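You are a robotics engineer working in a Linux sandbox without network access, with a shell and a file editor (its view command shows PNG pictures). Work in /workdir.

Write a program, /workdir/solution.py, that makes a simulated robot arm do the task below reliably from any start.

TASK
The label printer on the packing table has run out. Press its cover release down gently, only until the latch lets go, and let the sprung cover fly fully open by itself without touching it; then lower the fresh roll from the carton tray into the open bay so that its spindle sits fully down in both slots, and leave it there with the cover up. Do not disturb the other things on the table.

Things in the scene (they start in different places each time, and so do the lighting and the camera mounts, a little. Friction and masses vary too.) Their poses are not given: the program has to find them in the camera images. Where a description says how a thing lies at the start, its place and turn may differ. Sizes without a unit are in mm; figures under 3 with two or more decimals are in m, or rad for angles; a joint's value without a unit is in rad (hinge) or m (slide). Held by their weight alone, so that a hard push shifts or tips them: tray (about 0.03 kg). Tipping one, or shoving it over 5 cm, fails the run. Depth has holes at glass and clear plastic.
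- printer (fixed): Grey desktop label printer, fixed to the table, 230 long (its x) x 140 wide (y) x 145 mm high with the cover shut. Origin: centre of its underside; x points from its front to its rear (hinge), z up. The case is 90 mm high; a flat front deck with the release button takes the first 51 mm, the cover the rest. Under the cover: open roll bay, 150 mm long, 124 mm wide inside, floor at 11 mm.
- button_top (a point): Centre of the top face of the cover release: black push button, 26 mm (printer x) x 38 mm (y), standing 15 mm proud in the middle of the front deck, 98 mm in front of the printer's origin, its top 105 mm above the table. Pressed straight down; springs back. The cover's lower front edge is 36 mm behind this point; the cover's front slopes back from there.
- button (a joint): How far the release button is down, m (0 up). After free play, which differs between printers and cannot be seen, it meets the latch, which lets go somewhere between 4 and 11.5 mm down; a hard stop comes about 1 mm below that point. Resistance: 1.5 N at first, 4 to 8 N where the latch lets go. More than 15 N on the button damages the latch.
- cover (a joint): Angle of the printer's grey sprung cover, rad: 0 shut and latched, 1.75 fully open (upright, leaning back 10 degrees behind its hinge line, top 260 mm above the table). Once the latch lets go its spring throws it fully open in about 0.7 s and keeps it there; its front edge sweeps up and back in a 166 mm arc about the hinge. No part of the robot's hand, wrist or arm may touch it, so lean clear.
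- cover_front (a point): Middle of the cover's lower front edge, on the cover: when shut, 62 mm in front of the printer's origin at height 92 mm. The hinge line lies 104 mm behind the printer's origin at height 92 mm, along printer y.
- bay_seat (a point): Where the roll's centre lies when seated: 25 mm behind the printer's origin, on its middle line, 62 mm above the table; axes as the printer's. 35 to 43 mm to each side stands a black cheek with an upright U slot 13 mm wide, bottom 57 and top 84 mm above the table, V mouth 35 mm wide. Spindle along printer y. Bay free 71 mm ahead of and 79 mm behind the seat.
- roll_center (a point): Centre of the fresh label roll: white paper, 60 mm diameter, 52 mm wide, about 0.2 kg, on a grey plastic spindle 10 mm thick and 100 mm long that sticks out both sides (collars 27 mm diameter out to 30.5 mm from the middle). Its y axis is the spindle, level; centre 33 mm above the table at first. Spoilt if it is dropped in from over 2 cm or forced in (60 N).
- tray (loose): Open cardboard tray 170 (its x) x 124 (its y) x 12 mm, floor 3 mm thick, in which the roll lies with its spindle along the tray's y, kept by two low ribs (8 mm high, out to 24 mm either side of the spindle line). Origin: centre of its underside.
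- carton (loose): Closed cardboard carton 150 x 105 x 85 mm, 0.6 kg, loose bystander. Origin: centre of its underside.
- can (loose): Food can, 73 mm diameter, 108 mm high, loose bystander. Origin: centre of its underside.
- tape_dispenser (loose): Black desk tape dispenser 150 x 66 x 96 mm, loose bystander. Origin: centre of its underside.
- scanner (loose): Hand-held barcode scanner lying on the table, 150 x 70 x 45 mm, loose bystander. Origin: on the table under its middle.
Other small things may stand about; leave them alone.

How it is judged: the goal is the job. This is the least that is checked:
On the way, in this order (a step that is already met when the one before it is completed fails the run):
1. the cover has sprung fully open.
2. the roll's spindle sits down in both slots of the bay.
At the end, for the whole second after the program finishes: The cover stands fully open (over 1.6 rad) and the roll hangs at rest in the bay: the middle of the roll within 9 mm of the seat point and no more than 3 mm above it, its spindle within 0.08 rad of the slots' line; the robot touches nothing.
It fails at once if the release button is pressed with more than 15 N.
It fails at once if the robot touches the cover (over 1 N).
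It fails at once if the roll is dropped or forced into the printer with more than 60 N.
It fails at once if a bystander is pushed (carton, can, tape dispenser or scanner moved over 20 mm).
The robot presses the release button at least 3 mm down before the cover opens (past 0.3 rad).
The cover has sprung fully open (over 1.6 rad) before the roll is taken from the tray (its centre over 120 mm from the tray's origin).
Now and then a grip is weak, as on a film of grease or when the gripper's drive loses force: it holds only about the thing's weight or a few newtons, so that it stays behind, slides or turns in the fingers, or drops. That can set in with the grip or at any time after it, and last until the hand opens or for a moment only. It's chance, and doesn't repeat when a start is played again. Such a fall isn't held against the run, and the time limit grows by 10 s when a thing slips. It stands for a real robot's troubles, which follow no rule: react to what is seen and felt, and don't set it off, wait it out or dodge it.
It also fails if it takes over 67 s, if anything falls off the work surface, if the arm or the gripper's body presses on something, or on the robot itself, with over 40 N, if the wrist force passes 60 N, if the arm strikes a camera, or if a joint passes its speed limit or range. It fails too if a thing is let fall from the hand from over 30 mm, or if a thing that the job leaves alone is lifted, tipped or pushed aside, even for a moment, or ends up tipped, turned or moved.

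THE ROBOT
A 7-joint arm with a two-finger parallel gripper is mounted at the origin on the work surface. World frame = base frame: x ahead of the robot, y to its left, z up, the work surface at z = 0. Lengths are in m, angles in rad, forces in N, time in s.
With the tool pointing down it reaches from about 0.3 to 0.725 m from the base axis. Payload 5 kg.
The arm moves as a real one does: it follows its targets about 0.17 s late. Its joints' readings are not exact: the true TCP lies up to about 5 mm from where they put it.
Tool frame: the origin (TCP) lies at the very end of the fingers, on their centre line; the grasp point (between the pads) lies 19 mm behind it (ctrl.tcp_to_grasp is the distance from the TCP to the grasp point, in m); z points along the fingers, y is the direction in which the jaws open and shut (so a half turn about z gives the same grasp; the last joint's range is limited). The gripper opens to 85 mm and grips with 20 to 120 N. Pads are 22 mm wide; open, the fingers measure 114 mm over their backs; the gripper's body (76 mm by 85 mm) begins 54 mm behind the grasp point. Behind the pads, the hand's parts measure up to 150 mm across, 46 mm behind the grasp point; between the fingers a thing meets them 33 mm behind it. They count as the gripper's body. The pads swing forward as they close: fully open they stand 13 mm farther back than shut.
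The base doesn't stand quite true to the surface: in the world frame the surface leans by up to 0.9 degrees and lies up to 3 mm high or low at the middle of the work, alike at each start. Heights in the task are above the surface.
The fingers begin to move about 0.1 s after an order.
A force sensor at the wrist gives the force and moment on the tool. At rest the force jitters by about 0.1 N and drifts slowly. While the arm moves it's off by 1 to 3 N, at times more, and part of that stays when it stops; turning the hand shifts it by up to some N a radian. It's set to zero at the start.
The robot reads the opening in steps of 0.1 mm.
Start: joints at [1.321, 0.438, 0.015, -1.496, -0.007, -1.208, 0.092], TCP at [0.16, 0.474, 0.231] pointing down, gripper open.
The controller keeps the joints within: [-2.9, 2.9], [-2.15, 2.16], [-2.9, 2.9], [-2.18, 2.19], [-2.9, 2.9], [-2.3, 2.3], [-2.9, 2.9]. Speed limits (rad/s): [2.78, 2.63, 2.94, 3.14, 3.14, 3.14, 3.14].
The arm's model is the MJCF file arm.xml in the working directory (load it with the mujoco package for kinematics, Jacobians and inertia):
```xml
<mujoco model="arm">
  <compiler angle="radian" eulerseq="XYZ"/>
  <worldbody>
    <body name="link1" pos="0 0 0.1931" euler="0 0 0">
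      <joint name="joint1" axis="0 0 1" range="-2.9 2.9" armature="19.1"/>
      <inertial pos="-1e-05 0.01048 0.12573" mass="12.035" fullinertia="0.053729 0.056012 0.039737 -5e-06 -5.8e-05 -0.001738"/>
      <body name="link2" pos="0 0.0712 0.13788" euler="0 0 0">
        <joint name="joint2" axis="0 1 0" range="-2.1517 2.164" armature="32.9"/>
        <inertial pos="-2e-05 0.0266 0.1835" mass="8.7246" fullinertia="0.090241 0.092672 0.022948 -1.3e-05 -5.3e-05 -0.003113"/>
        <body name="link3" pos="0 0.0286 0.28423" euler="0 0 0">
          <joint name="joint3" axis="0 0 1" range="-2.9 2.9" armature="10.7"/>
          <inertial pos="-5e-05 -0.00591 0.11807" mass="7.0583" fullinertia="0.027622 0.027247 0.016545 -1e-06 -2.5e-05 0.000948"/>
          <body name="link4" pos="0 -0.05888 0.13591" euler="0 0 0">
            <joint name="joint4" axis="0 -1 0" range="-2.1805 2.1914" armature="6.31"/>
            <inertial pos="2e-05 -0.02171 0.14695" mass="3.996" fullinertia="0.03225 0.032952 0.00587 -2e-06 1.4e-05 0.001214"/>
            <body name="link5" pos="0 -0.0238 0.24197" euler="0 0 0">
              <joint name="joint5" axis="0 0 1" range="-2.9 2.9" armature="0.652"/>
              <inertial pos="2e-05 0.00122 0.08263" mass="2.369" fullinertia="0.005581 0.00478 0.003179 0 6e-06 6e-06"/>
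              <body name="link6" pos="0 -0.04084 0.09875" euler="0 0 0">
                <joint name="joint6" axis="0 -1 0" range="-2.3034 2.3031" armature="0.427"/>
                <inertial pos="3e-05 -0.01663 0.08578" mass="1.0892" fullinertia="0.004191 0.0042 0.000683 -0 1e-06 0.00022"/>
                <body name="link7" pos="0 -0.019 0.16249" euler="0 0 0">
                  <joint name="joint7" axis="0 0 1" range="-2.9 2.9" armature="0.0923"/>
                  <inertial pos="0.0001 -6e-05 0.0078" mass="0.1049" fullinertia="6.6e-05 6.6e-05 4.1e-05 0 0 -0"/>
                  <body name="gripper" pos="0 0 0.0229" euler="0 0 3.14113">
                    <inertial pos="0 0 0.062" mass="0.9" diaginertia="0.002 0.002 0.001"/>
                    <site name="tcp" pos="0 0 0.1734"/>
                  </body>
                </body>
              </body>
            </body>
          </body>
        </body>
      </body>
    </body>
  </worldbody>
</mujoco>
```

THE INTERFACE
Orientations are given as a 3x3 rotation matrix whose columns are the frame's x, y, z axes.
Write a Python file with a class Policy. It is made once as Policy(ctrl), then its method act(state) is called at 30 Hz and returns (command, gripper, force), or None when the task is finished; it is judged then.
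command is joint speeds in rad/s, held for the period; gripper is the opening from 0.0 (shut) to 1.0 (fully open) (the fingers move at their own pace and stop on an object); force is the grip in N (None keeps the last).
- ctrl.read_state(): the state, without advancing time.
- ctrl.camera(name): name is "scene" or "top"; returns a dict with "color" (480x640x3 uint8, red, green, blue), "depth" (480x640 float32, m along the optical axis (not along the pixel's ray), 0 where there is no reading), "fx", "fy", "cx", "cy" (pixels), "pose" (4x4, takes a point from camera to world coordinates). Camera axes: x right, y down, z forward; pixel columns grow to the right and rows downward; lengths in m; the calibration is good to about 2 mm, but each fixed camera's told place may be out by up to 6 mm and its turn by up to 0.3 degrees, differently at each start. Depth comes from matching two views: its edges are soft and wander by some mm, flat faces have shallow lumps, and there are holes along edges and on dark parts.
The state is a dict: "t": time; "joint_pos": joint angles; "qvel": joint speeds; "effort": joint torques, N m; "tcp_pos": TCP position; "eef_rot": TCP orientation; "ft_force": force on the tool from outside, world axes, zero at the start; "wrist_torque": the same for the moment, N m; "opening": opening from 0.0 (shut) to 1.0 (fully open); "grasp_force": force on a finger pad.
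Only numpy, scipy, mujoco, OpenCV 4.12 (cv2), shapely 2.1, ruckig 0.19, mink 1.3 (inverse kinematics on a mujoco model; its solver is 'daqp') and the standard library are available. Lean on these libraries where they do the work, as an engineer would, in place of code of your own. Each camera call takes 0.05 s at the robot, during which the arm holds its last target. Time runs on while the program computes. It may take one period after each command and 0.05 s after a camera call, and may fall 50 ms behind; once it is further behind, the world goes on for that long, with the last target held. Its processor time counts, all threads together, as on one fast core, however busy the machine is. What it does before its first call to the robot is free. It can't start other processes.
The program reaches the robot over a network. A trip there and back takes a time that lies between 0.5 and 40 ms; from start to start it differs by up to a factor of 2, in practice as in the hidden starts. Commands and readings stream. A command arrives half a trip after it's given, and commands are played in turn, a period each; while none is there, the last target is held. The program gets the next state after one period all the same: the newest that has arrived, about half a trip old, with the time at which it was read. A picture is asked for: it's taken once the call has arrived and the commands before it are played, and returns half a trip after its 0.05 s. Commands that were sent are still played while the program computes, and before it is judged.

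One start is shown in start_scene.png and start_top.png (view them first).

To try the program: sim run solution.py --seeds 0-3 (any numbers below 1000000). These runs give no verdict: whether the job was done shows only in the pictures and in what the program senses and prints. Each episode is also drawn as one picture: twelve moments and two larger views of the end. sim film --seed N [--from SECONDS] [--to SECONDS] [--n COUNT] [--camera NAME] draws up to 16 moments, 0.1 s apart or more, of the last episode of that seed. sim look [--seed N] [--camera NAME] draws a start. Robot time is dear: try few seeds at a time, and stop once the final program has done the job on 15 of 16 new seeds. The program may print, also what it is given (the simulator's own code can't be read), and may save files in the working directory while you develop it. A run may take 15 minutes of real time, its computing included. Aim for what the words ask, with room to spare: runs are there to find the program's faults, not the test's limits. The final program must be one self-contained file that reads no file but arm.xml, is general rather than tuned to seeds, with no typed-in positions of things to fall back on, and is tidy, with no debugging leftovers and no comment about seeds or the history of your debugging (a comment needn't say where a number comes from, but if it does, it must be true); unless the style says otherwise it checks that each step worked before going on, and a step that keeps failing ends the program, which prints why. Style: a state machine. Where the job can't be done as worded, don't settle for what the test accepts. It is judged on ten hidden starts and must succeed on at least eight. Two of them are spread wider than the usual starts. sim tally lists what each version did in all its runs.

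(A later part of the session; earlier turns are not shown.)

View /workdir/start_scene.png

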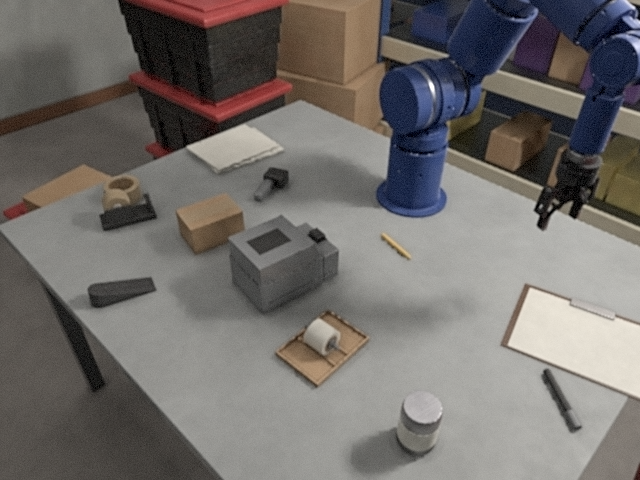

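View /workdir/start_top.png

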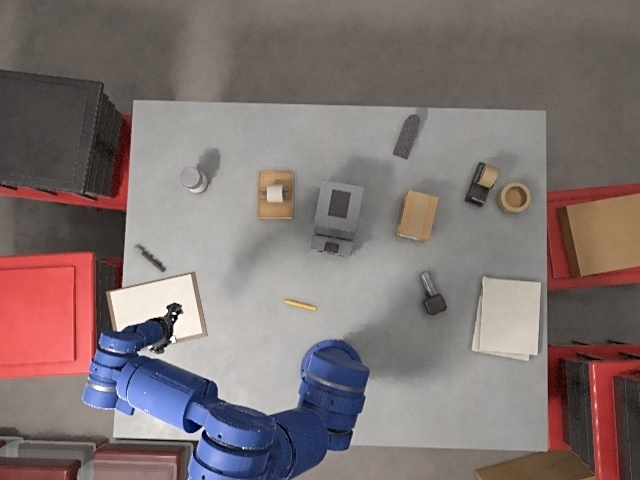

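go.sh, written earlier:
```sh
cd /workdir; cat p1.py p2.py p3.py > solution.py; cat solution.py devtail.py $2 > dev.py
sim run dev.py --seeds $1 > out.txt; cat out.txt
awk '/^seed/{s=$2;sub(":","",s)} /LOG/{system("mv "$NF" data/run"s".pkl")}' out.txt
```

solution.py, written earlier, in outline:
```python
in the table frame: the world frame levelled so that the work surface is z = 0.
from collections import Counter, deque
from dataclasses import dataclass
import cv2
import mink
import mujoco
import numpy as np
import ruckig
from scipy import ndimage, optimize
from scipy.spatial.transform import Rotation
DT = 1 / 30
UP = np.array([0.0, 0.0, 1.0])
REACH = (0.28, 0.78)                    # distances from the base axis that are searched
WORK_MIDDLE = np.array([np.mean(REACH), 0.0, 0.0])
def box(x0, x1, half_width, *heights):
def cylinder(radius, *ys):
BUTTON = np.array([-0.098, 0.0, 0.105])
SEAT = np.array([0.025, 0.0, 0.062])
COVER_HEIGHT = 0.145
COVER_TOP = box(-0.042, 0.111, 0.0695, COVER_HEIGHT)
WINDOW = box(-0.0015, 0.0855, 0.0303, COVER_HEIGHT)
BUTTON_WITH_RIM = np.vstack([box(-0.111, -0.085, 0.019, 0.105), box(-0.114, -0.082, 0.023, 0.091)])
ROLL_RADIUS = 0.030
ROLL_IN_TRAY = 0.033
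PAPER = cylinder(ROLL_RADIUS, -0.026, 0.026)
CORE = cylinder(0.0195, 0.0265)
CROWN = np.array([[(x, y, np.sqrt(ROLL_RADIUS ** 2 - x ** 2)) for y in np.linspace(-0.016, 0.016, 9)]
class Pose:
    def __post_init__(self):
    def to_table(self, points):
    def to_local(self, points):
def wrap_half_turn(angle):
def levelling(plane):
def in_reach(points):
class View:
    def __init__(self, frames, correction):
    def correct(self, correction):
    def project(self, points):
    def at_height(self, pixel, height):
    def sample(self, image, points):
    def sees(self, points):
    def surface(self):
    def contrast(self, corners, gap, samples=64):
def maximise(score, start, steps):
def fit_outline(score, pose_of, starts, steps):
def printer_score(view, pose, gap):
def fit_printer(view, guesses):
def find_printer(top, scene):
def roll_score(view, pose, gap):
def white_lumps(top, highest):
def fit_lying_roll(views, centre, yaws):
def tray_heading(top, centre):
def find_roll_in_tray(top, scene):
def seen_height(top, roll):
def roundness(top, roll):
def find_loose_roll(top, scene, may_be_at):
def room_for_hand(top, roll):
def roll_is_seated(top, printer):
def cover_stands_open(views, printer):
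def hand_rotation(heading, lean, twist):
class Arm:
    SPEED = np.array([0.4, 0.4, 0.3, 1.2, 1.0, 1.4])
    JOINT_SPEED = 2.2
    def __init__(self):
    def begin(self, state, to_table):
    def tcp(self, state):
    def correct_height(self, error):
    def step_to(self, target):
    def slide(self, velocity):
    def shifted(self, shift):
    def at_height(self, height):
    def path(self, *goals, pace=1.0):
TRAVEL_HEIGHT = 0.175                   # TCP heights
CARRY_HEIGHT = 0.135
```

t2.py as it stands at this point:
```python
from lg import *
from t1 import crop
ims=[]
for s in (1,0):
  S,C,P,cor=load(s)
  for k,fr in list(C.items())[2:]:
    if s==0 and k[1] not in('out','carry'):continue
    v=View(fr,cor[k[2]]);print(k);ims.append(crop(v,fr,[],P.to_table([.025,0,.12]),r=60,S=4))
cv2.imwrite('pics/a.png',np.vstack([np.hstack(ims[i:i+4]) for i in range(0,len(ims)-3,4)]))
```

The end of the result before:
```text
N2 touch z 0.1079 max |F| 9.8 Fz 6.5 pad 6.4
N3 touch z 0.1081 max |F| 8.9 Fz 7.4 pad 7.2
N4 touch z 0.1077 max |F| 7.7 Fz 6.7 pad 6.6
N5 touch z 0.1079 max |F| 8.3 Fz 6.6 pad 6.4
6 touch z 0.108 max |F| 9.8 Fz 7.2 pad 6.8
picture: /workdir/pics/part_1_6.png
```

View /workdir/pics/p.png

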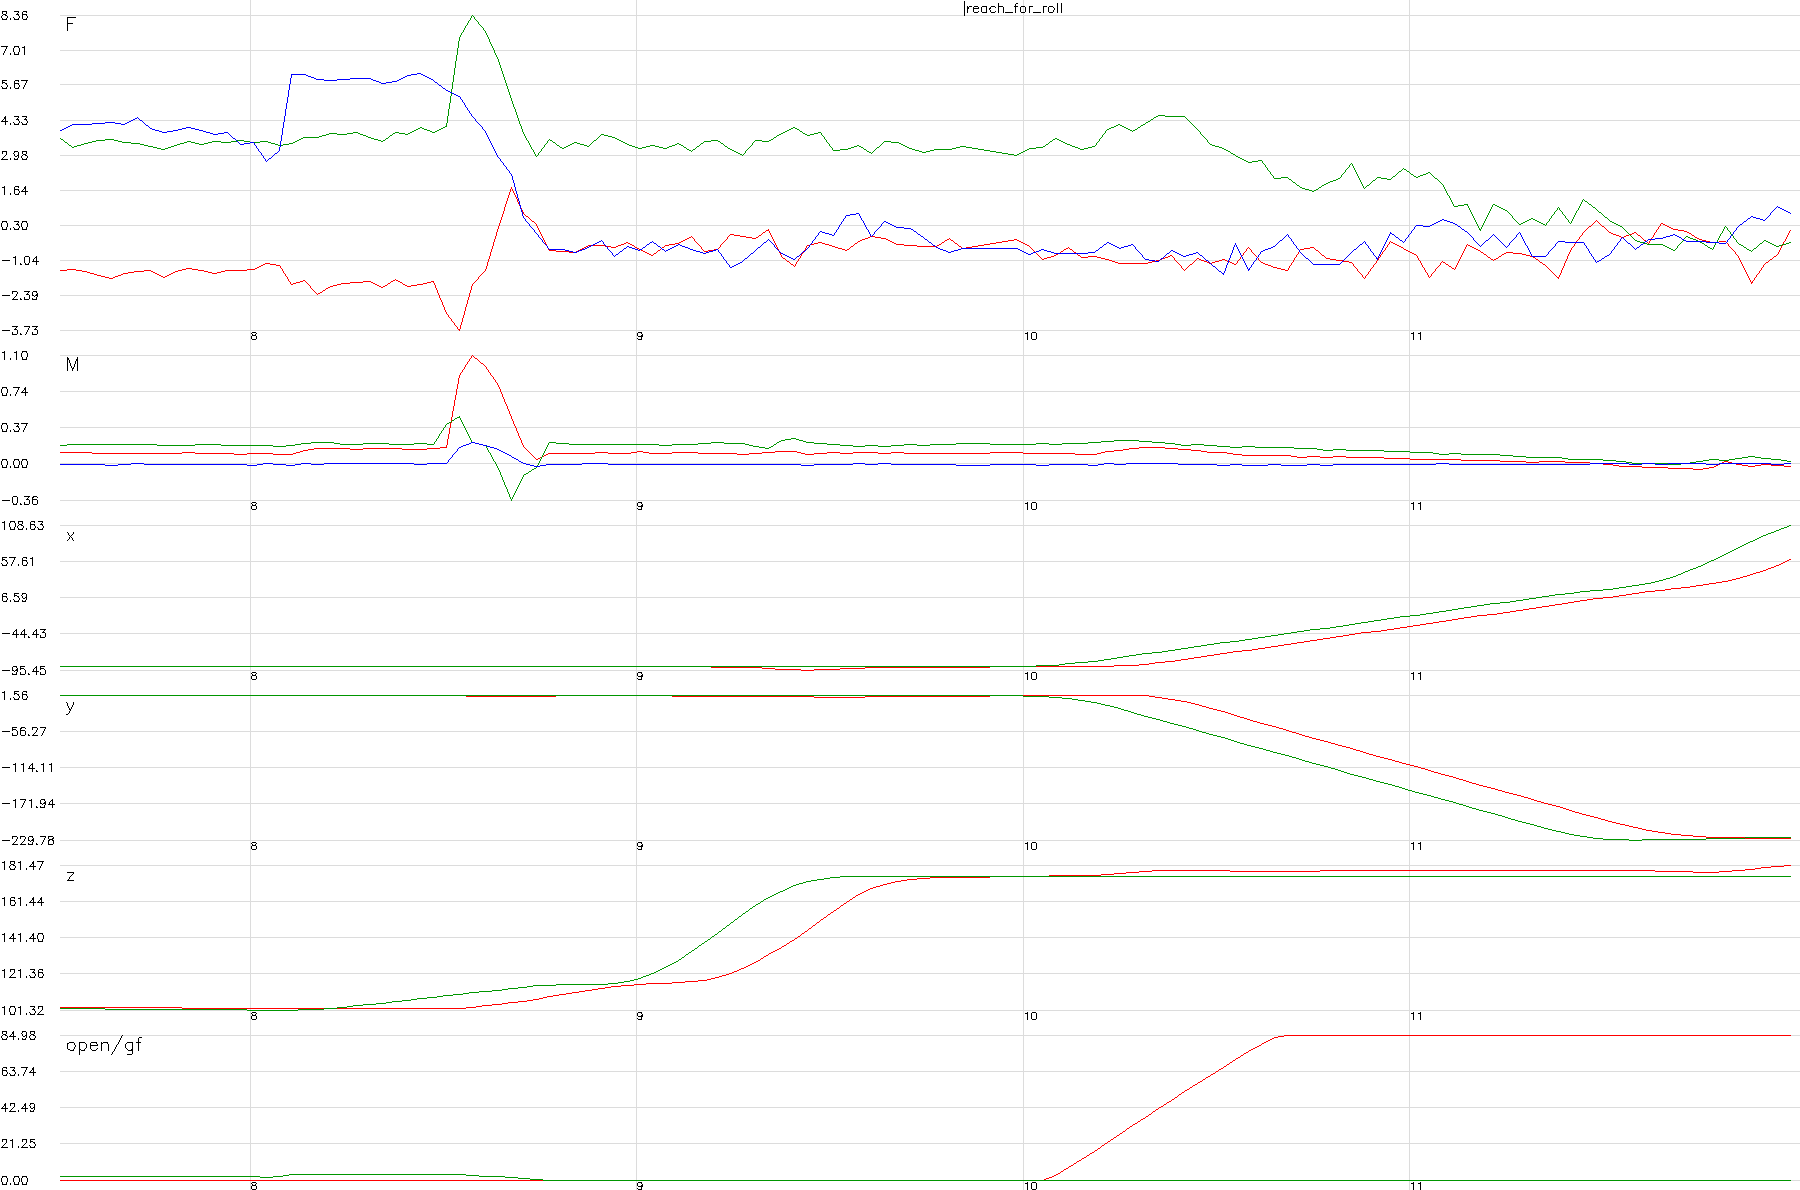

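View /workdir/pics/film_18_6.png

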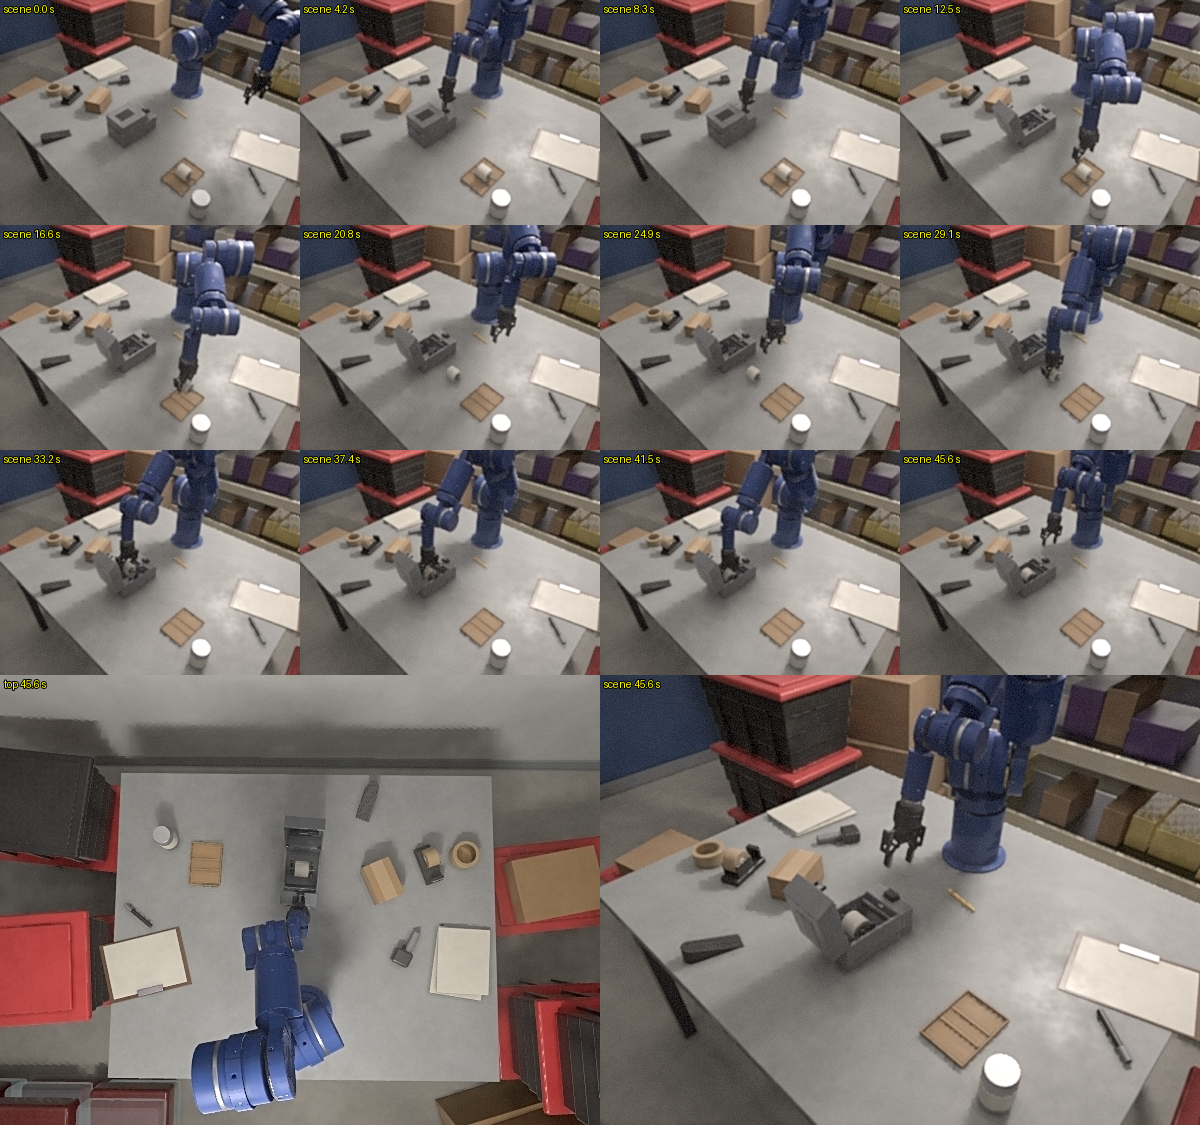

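```bash
cd /workdir; cat p1.py p2.py p3.py > solution.py; python3 -m pyflakes solution.py 2>/dev/null; sim run solution.py --seeds 100-107
```

```text
seed 100: ran (32.47 s, 0.1 s of it while the program computed)
  peaks (forces smoothed over 0.04 s; joint_speed as a share of its limit): {'wrist_N': 19.1, 'joint_speed': 0.45}
  printed:
    button pressed 5.2 mm, resistance 4.6 N
    the lowering stopped 1.1 mm above the seat
    done: the roll is seated and the cover is open
seed 101: ran (34.55 s, 0.1 s of it while the program computed)
  peaks (forces smoothed over 0.04 s; joint_speed as a share of its limit): {'wrist_N': 11.12, 'joint_speed': 0.45}
  printed:
    button pressed 10.6 mm, resistance 5.6 N
    the lowering stopped 1.3 mm above the seat
    done: the roll is seated and the cover is open
seed 102: ran (33.74 s, 0.1 s of it while the program computed)
  peaks (forces smoothed over 0.04 s; joint_speed as a share of its limit): {'wrist_N': 27.02, 'joint_speed': 0.45}
  printed:
    button pressed 7.9 mm, resistance 5.3 N
    the lowering stopped 0.0 mm above the seat
    done: the roll is seated and the cover is open
seed 103: ran (32.07 s, 0.08 s of it while the program computed)
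  peaks (forces smoothed over 0.04 s; joint_speed as a share of its limit): {'wrist_N': 17.99, 'joint_speed': 0.48}
  printed:
    button pressed 4.3 mm, resistance 4.4 N
    the lowering stopped 1.6 mm above the seat
    done: the roll is seated and the cover is open
seed 104: ran (35.39 s, 0.09 s of it while the program computed)
  peaks (forces smoothed over 0.04 s; joint_speed as a share of its limit): {'wrist_N': 29.17, 'joint_speed': 0.45}
  printed:
    button pressed 10.5 mm, resistance 5.8 N
    the lowering stopped 1.3 mm above the seat
    done: the roll is seated and the cover is open
seed 105: ran (34.18 s, 0.12 s of it while the program computed)
  peaks (forces smoothed over 0.04 s; joint_speed as a share of its limit): {'wrist_N': 18.21, 'joint_speed': 0.44}
  printed:
    button pressed 9.0 mm, resistance 5.1 N
    the lowering stopped 0.4 mm above the seat
    done: the roll is seated and the cover is open
seed 106: ran (32.58 s, 0.11 s of it while the program computed)
  peaks (forces smoothed over 0.04 s; joint_speed as a share of its limit): {'wrist_N': 16.36, 'joint_speed': 0.44}
  printed:
    button pressed 5.3 mm, resistance 4.6 N
    the lowering stopped 1.6 mm above the seat
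    done: the roll is seated and the cover is open
seed 107: ran (33.25 s, 0.12 s of it while the program computed)
  peaks (forces smoothed over 0.04 s; joint_speed as a share of its limit): {'wrist_N': 15.41, 'joint_speed': 0.46}
  printed:
    button pressed 8.5 mm, resistance 5.2 N
    the lowering stopped 1.4 mm above the seat
    done: the roll is seated and the cover is open
seed 100 drawn, picture: /workdir/pics/film_26_100.png
seed 101 drawn, picture: /workdir/pics/film_26_101.png
seed 102 drawn, picture: /workdir/pics/film_26_102.png
seed 103 drawn, picture: /workdir/pics/film_26_103.png
seed 104 drawn, picture: /workdir/pics/film_26_104.png
seed 105 drawn, picture: /workdir/pics/film_26_105.png
seed 106 drawn, picture: /workdir/pics/film_26_106.png
seed 107 drawn, picture: /workdir/pics/film_26_107.png
8 run
```

```bash
cd /workdir; sim run solution.py --seeds 108-115 | grep -v drawn; python3 - <<'E'
import cv2,glob,numpy as np
ims=[]
for s in range(100,116):
    im=cv2.imread(glob.glob(f'pics/film_*_{s}.png')[0])[775:985,120:520];im=cv2.resize(im,None,fx=1.25,fy=1.25,interpolation=cv2.INTER_CUBIC);cv2.putText(im,str(s),(5,20),0,.6,(0,0,255),2);ims.append(im)
cv2.imwrite('pics/a.png',np.vstack([np.hstack(ims[i:i+4]) for i in range(0,16,4)]))
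ims=[]
for s in range(100,116):
    im=cv2.imread(glob.glob(f'pics/film_*_{s}.png')[0]);ims.append(cv2.resize(cv2.convertScaleAbs(cv2.absdiff(im[:225,:300],im[450:675,900:1200]),alpha=3),None,fx=1.5,fy=1.5))
cv2.imwrite('pics/b.png',np.vstack([np.hstack(ims[i:i+4]) for i in range(0,16,4)]))
E
```

View /workdir/pics/a.png

View /workdir/pics/b.png

```text
seed 108: ran (34.03 s, 0.1 s of it while the program computed)
  peaks (forces smoothed over 0.04 s; joint_speed as a share of its limit): {'wrist_N': 20.35, 'joint_speed': 0.47}
  printed:
    button pressed 6.4 mm, resistance 4.8 N
    the lowering stopped 4.9 mm above the seat
    done: the roll is seated and the cover is open
seed 109: ran (34.77 s, 0.11 s of it while the program computed)
  peaks (forces smoothed over 0.04 s; joint_speed as a share of its limit): {'wrist_N': 25.8, 'joint_speed': 0.6}
  printed:
    button pressed 10.3 mm, resistance 5.5 N
    the lowering stopped 0.8 mm above the seat
    done: the roll is seated and the cover is open
seed 110: ran (37.68 s, 0.12 s of it while the program computed)
  peaks (forces smoothed over 0.04 s; joint_speed as a share of its limit): {'wrist_N': 20.14, 'joint_speed': 0.45}
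  printed:
    button pressed 11.3 mm, resistance 5.6 N
    the grip feels weak: taking hold again
    the lowering stopped 1.1 mm above the seat
    done: the roll is seated and the cover is open
seed 111: ran (32.94 s, 0.12 s of it while the program computed)
  peaks (forces smoothed over 0.04 s; joint_speed as a share of its limit): {'wrist_N': 18.02, 'joint_speed': 0.45}
  printed:
    button pressed 7.5 mm, resistance 5.2 N
    the lowering stopped 0.9 mm above the seat
    done: the roll is seated and the cover is open
seed 112: ran (33.24 s, 0.12 s of it while the program computed)
  peaks (forces smoothed over 0.04 s; joint_speed as a share of its limit): {'wrist_N': 14.28, 'joint_speed': 0.43}
  printed:
    button pressed 8.4 mm, resistance 5.4 N
    the lowering stopped 3.1 mm above the seat
    done: the roll is seated and the cover is open
seed 113: ran (34.77 s, 0.12 s of it while the program computed)
  peaks (forces smoothed over 0.04 s; joint_speed as a share of its limit): {'wrist_N': 24.04, 'joint_speed': 0.45}
  printed:
    button pressed 11.6 mm, resistance 5.5 N
    the lowering stopped 1.2 mm above the seat
    done: the roll is seated and the cover is open
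seed 114: ran (34.43 s, 0.23 s of it while the program computed)
  peaks (forces smoothed over 0.04 s; joint_speed as a share of its limit): {'wrist_N': 23.93, 'joint_speed': 0.45}
  printed:
    button pressed 10.3 mm, resistance 5.3 N
    the lowering stopped 1.7 mm above the seat
    done: the roll is seated and the cover is open
seed 115: ran (34.21 s, 0.1 s of it while the program computed)
  peaks (forces smoothed over 0.04 s; joint_speed as a share of its limit): {'wrist_N': 16.57, 'joint_speed': 0.45}
  printed:
    button pressed 10.9 mm, resistance 5.5 N
    the lowering stopped 1.6 mm above the seat
    done: the roll is seated and the cover is open
8 run
```

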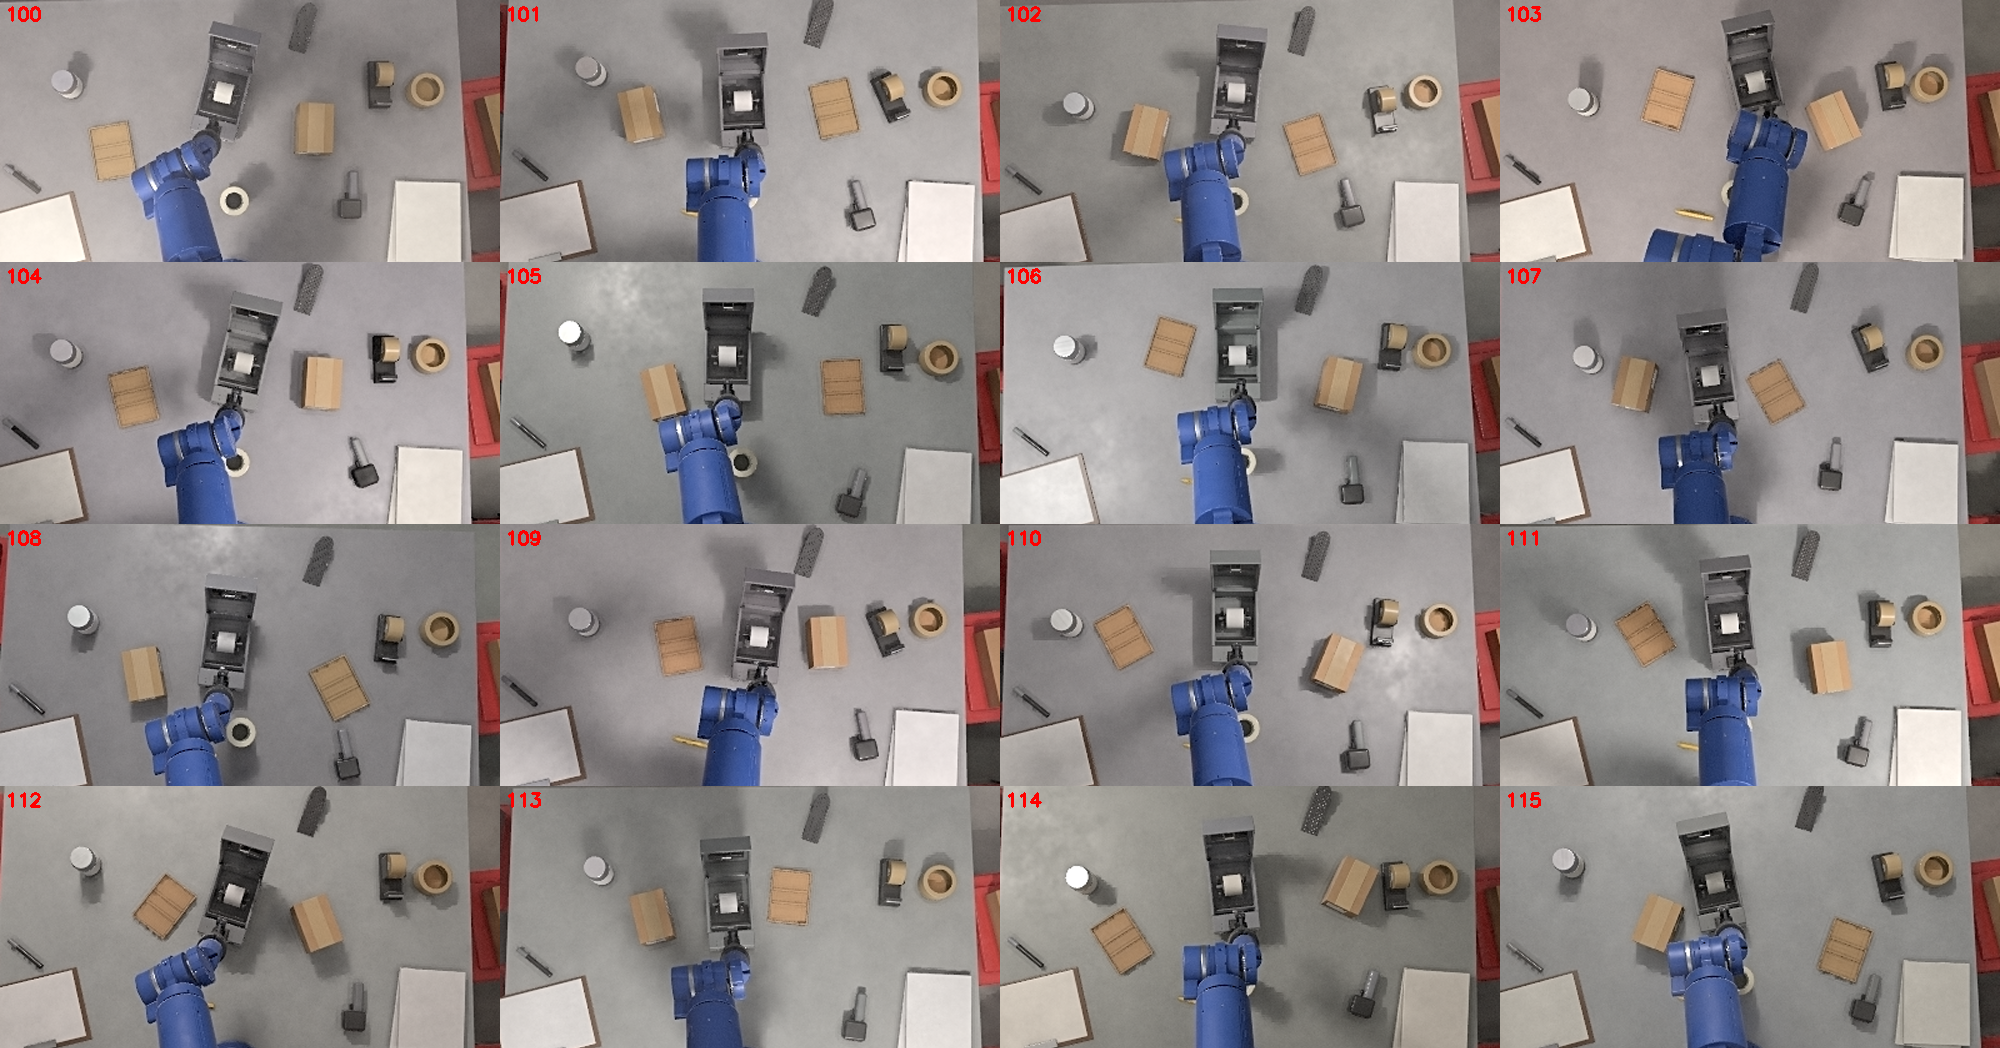

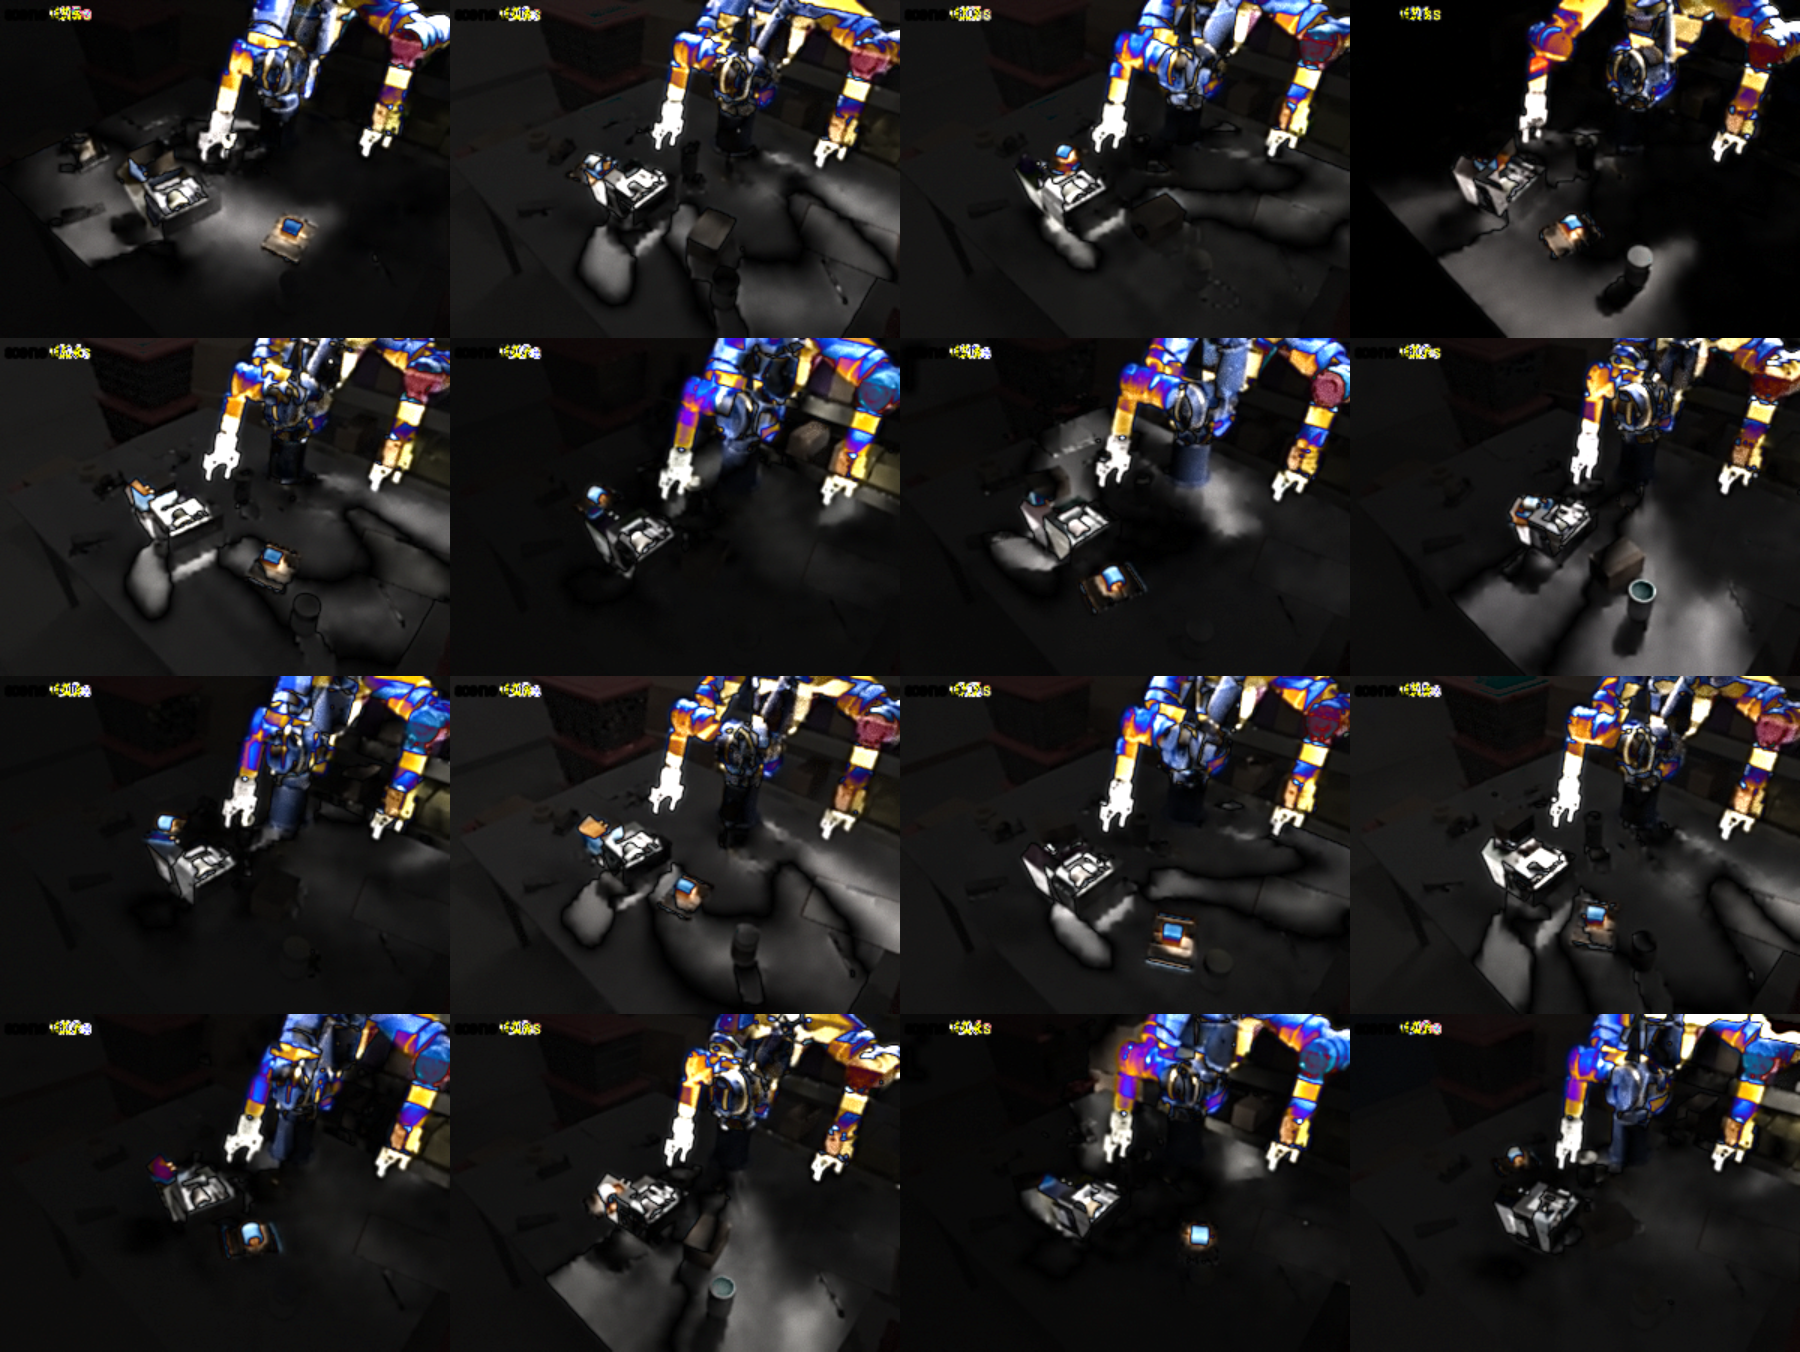

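```bash
cd /workdir; sim tally; grep -n -i -E "seed|debug|pickle|open\(" solution.py; wc -l solution.py; python3 -c "import solution"; mkdir -p dev && mv p1.py p2.py p3.py t?.py v*.py lg.py cap.py inj.py dev.py devtail.py go.sh out.txt data dev/; ls
```

```text
version 1, cap.py: 8 runs, on seeds 0-7; peak wrist force 0 N, highest fall 0 mm, largest shift of a thing to be left alone 0 mm
version 2, dev.py: 2 runs, on seeds 0-1; peak wrist force 23 N, highest fall 0 mm, largest shift of a thing to be left alone 7 mm
version 3, dev.py: 4 runs, on seeds 2-5; peak wrist force 18 N, highest fall 0 mm, largest shift of a thing to be left alone 5 mm
version 4, dev.py: 4 runs, on seeds 3-6; peak wrist force 19 N, highest fall 83 mm, largest shift of a thing to be left alone 5 mm
version 5, solution.py as it stands: 16 runs, on seeds 100-115; peak wrist force 29 N, highest fall 0 mm, largest shift of a thing to be left alone 10 mm
301:def cover_stands_open(views, printer):
478:        if not cover_stands_open([top, scene], self.printer):
583:        if not cover_stands_open([self.look("top", 1), self.look("scene", 1)], self.printer):
720 solution.py
arm.xml
dev
pics
solution.py
start_scene.png
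start_top.png
```

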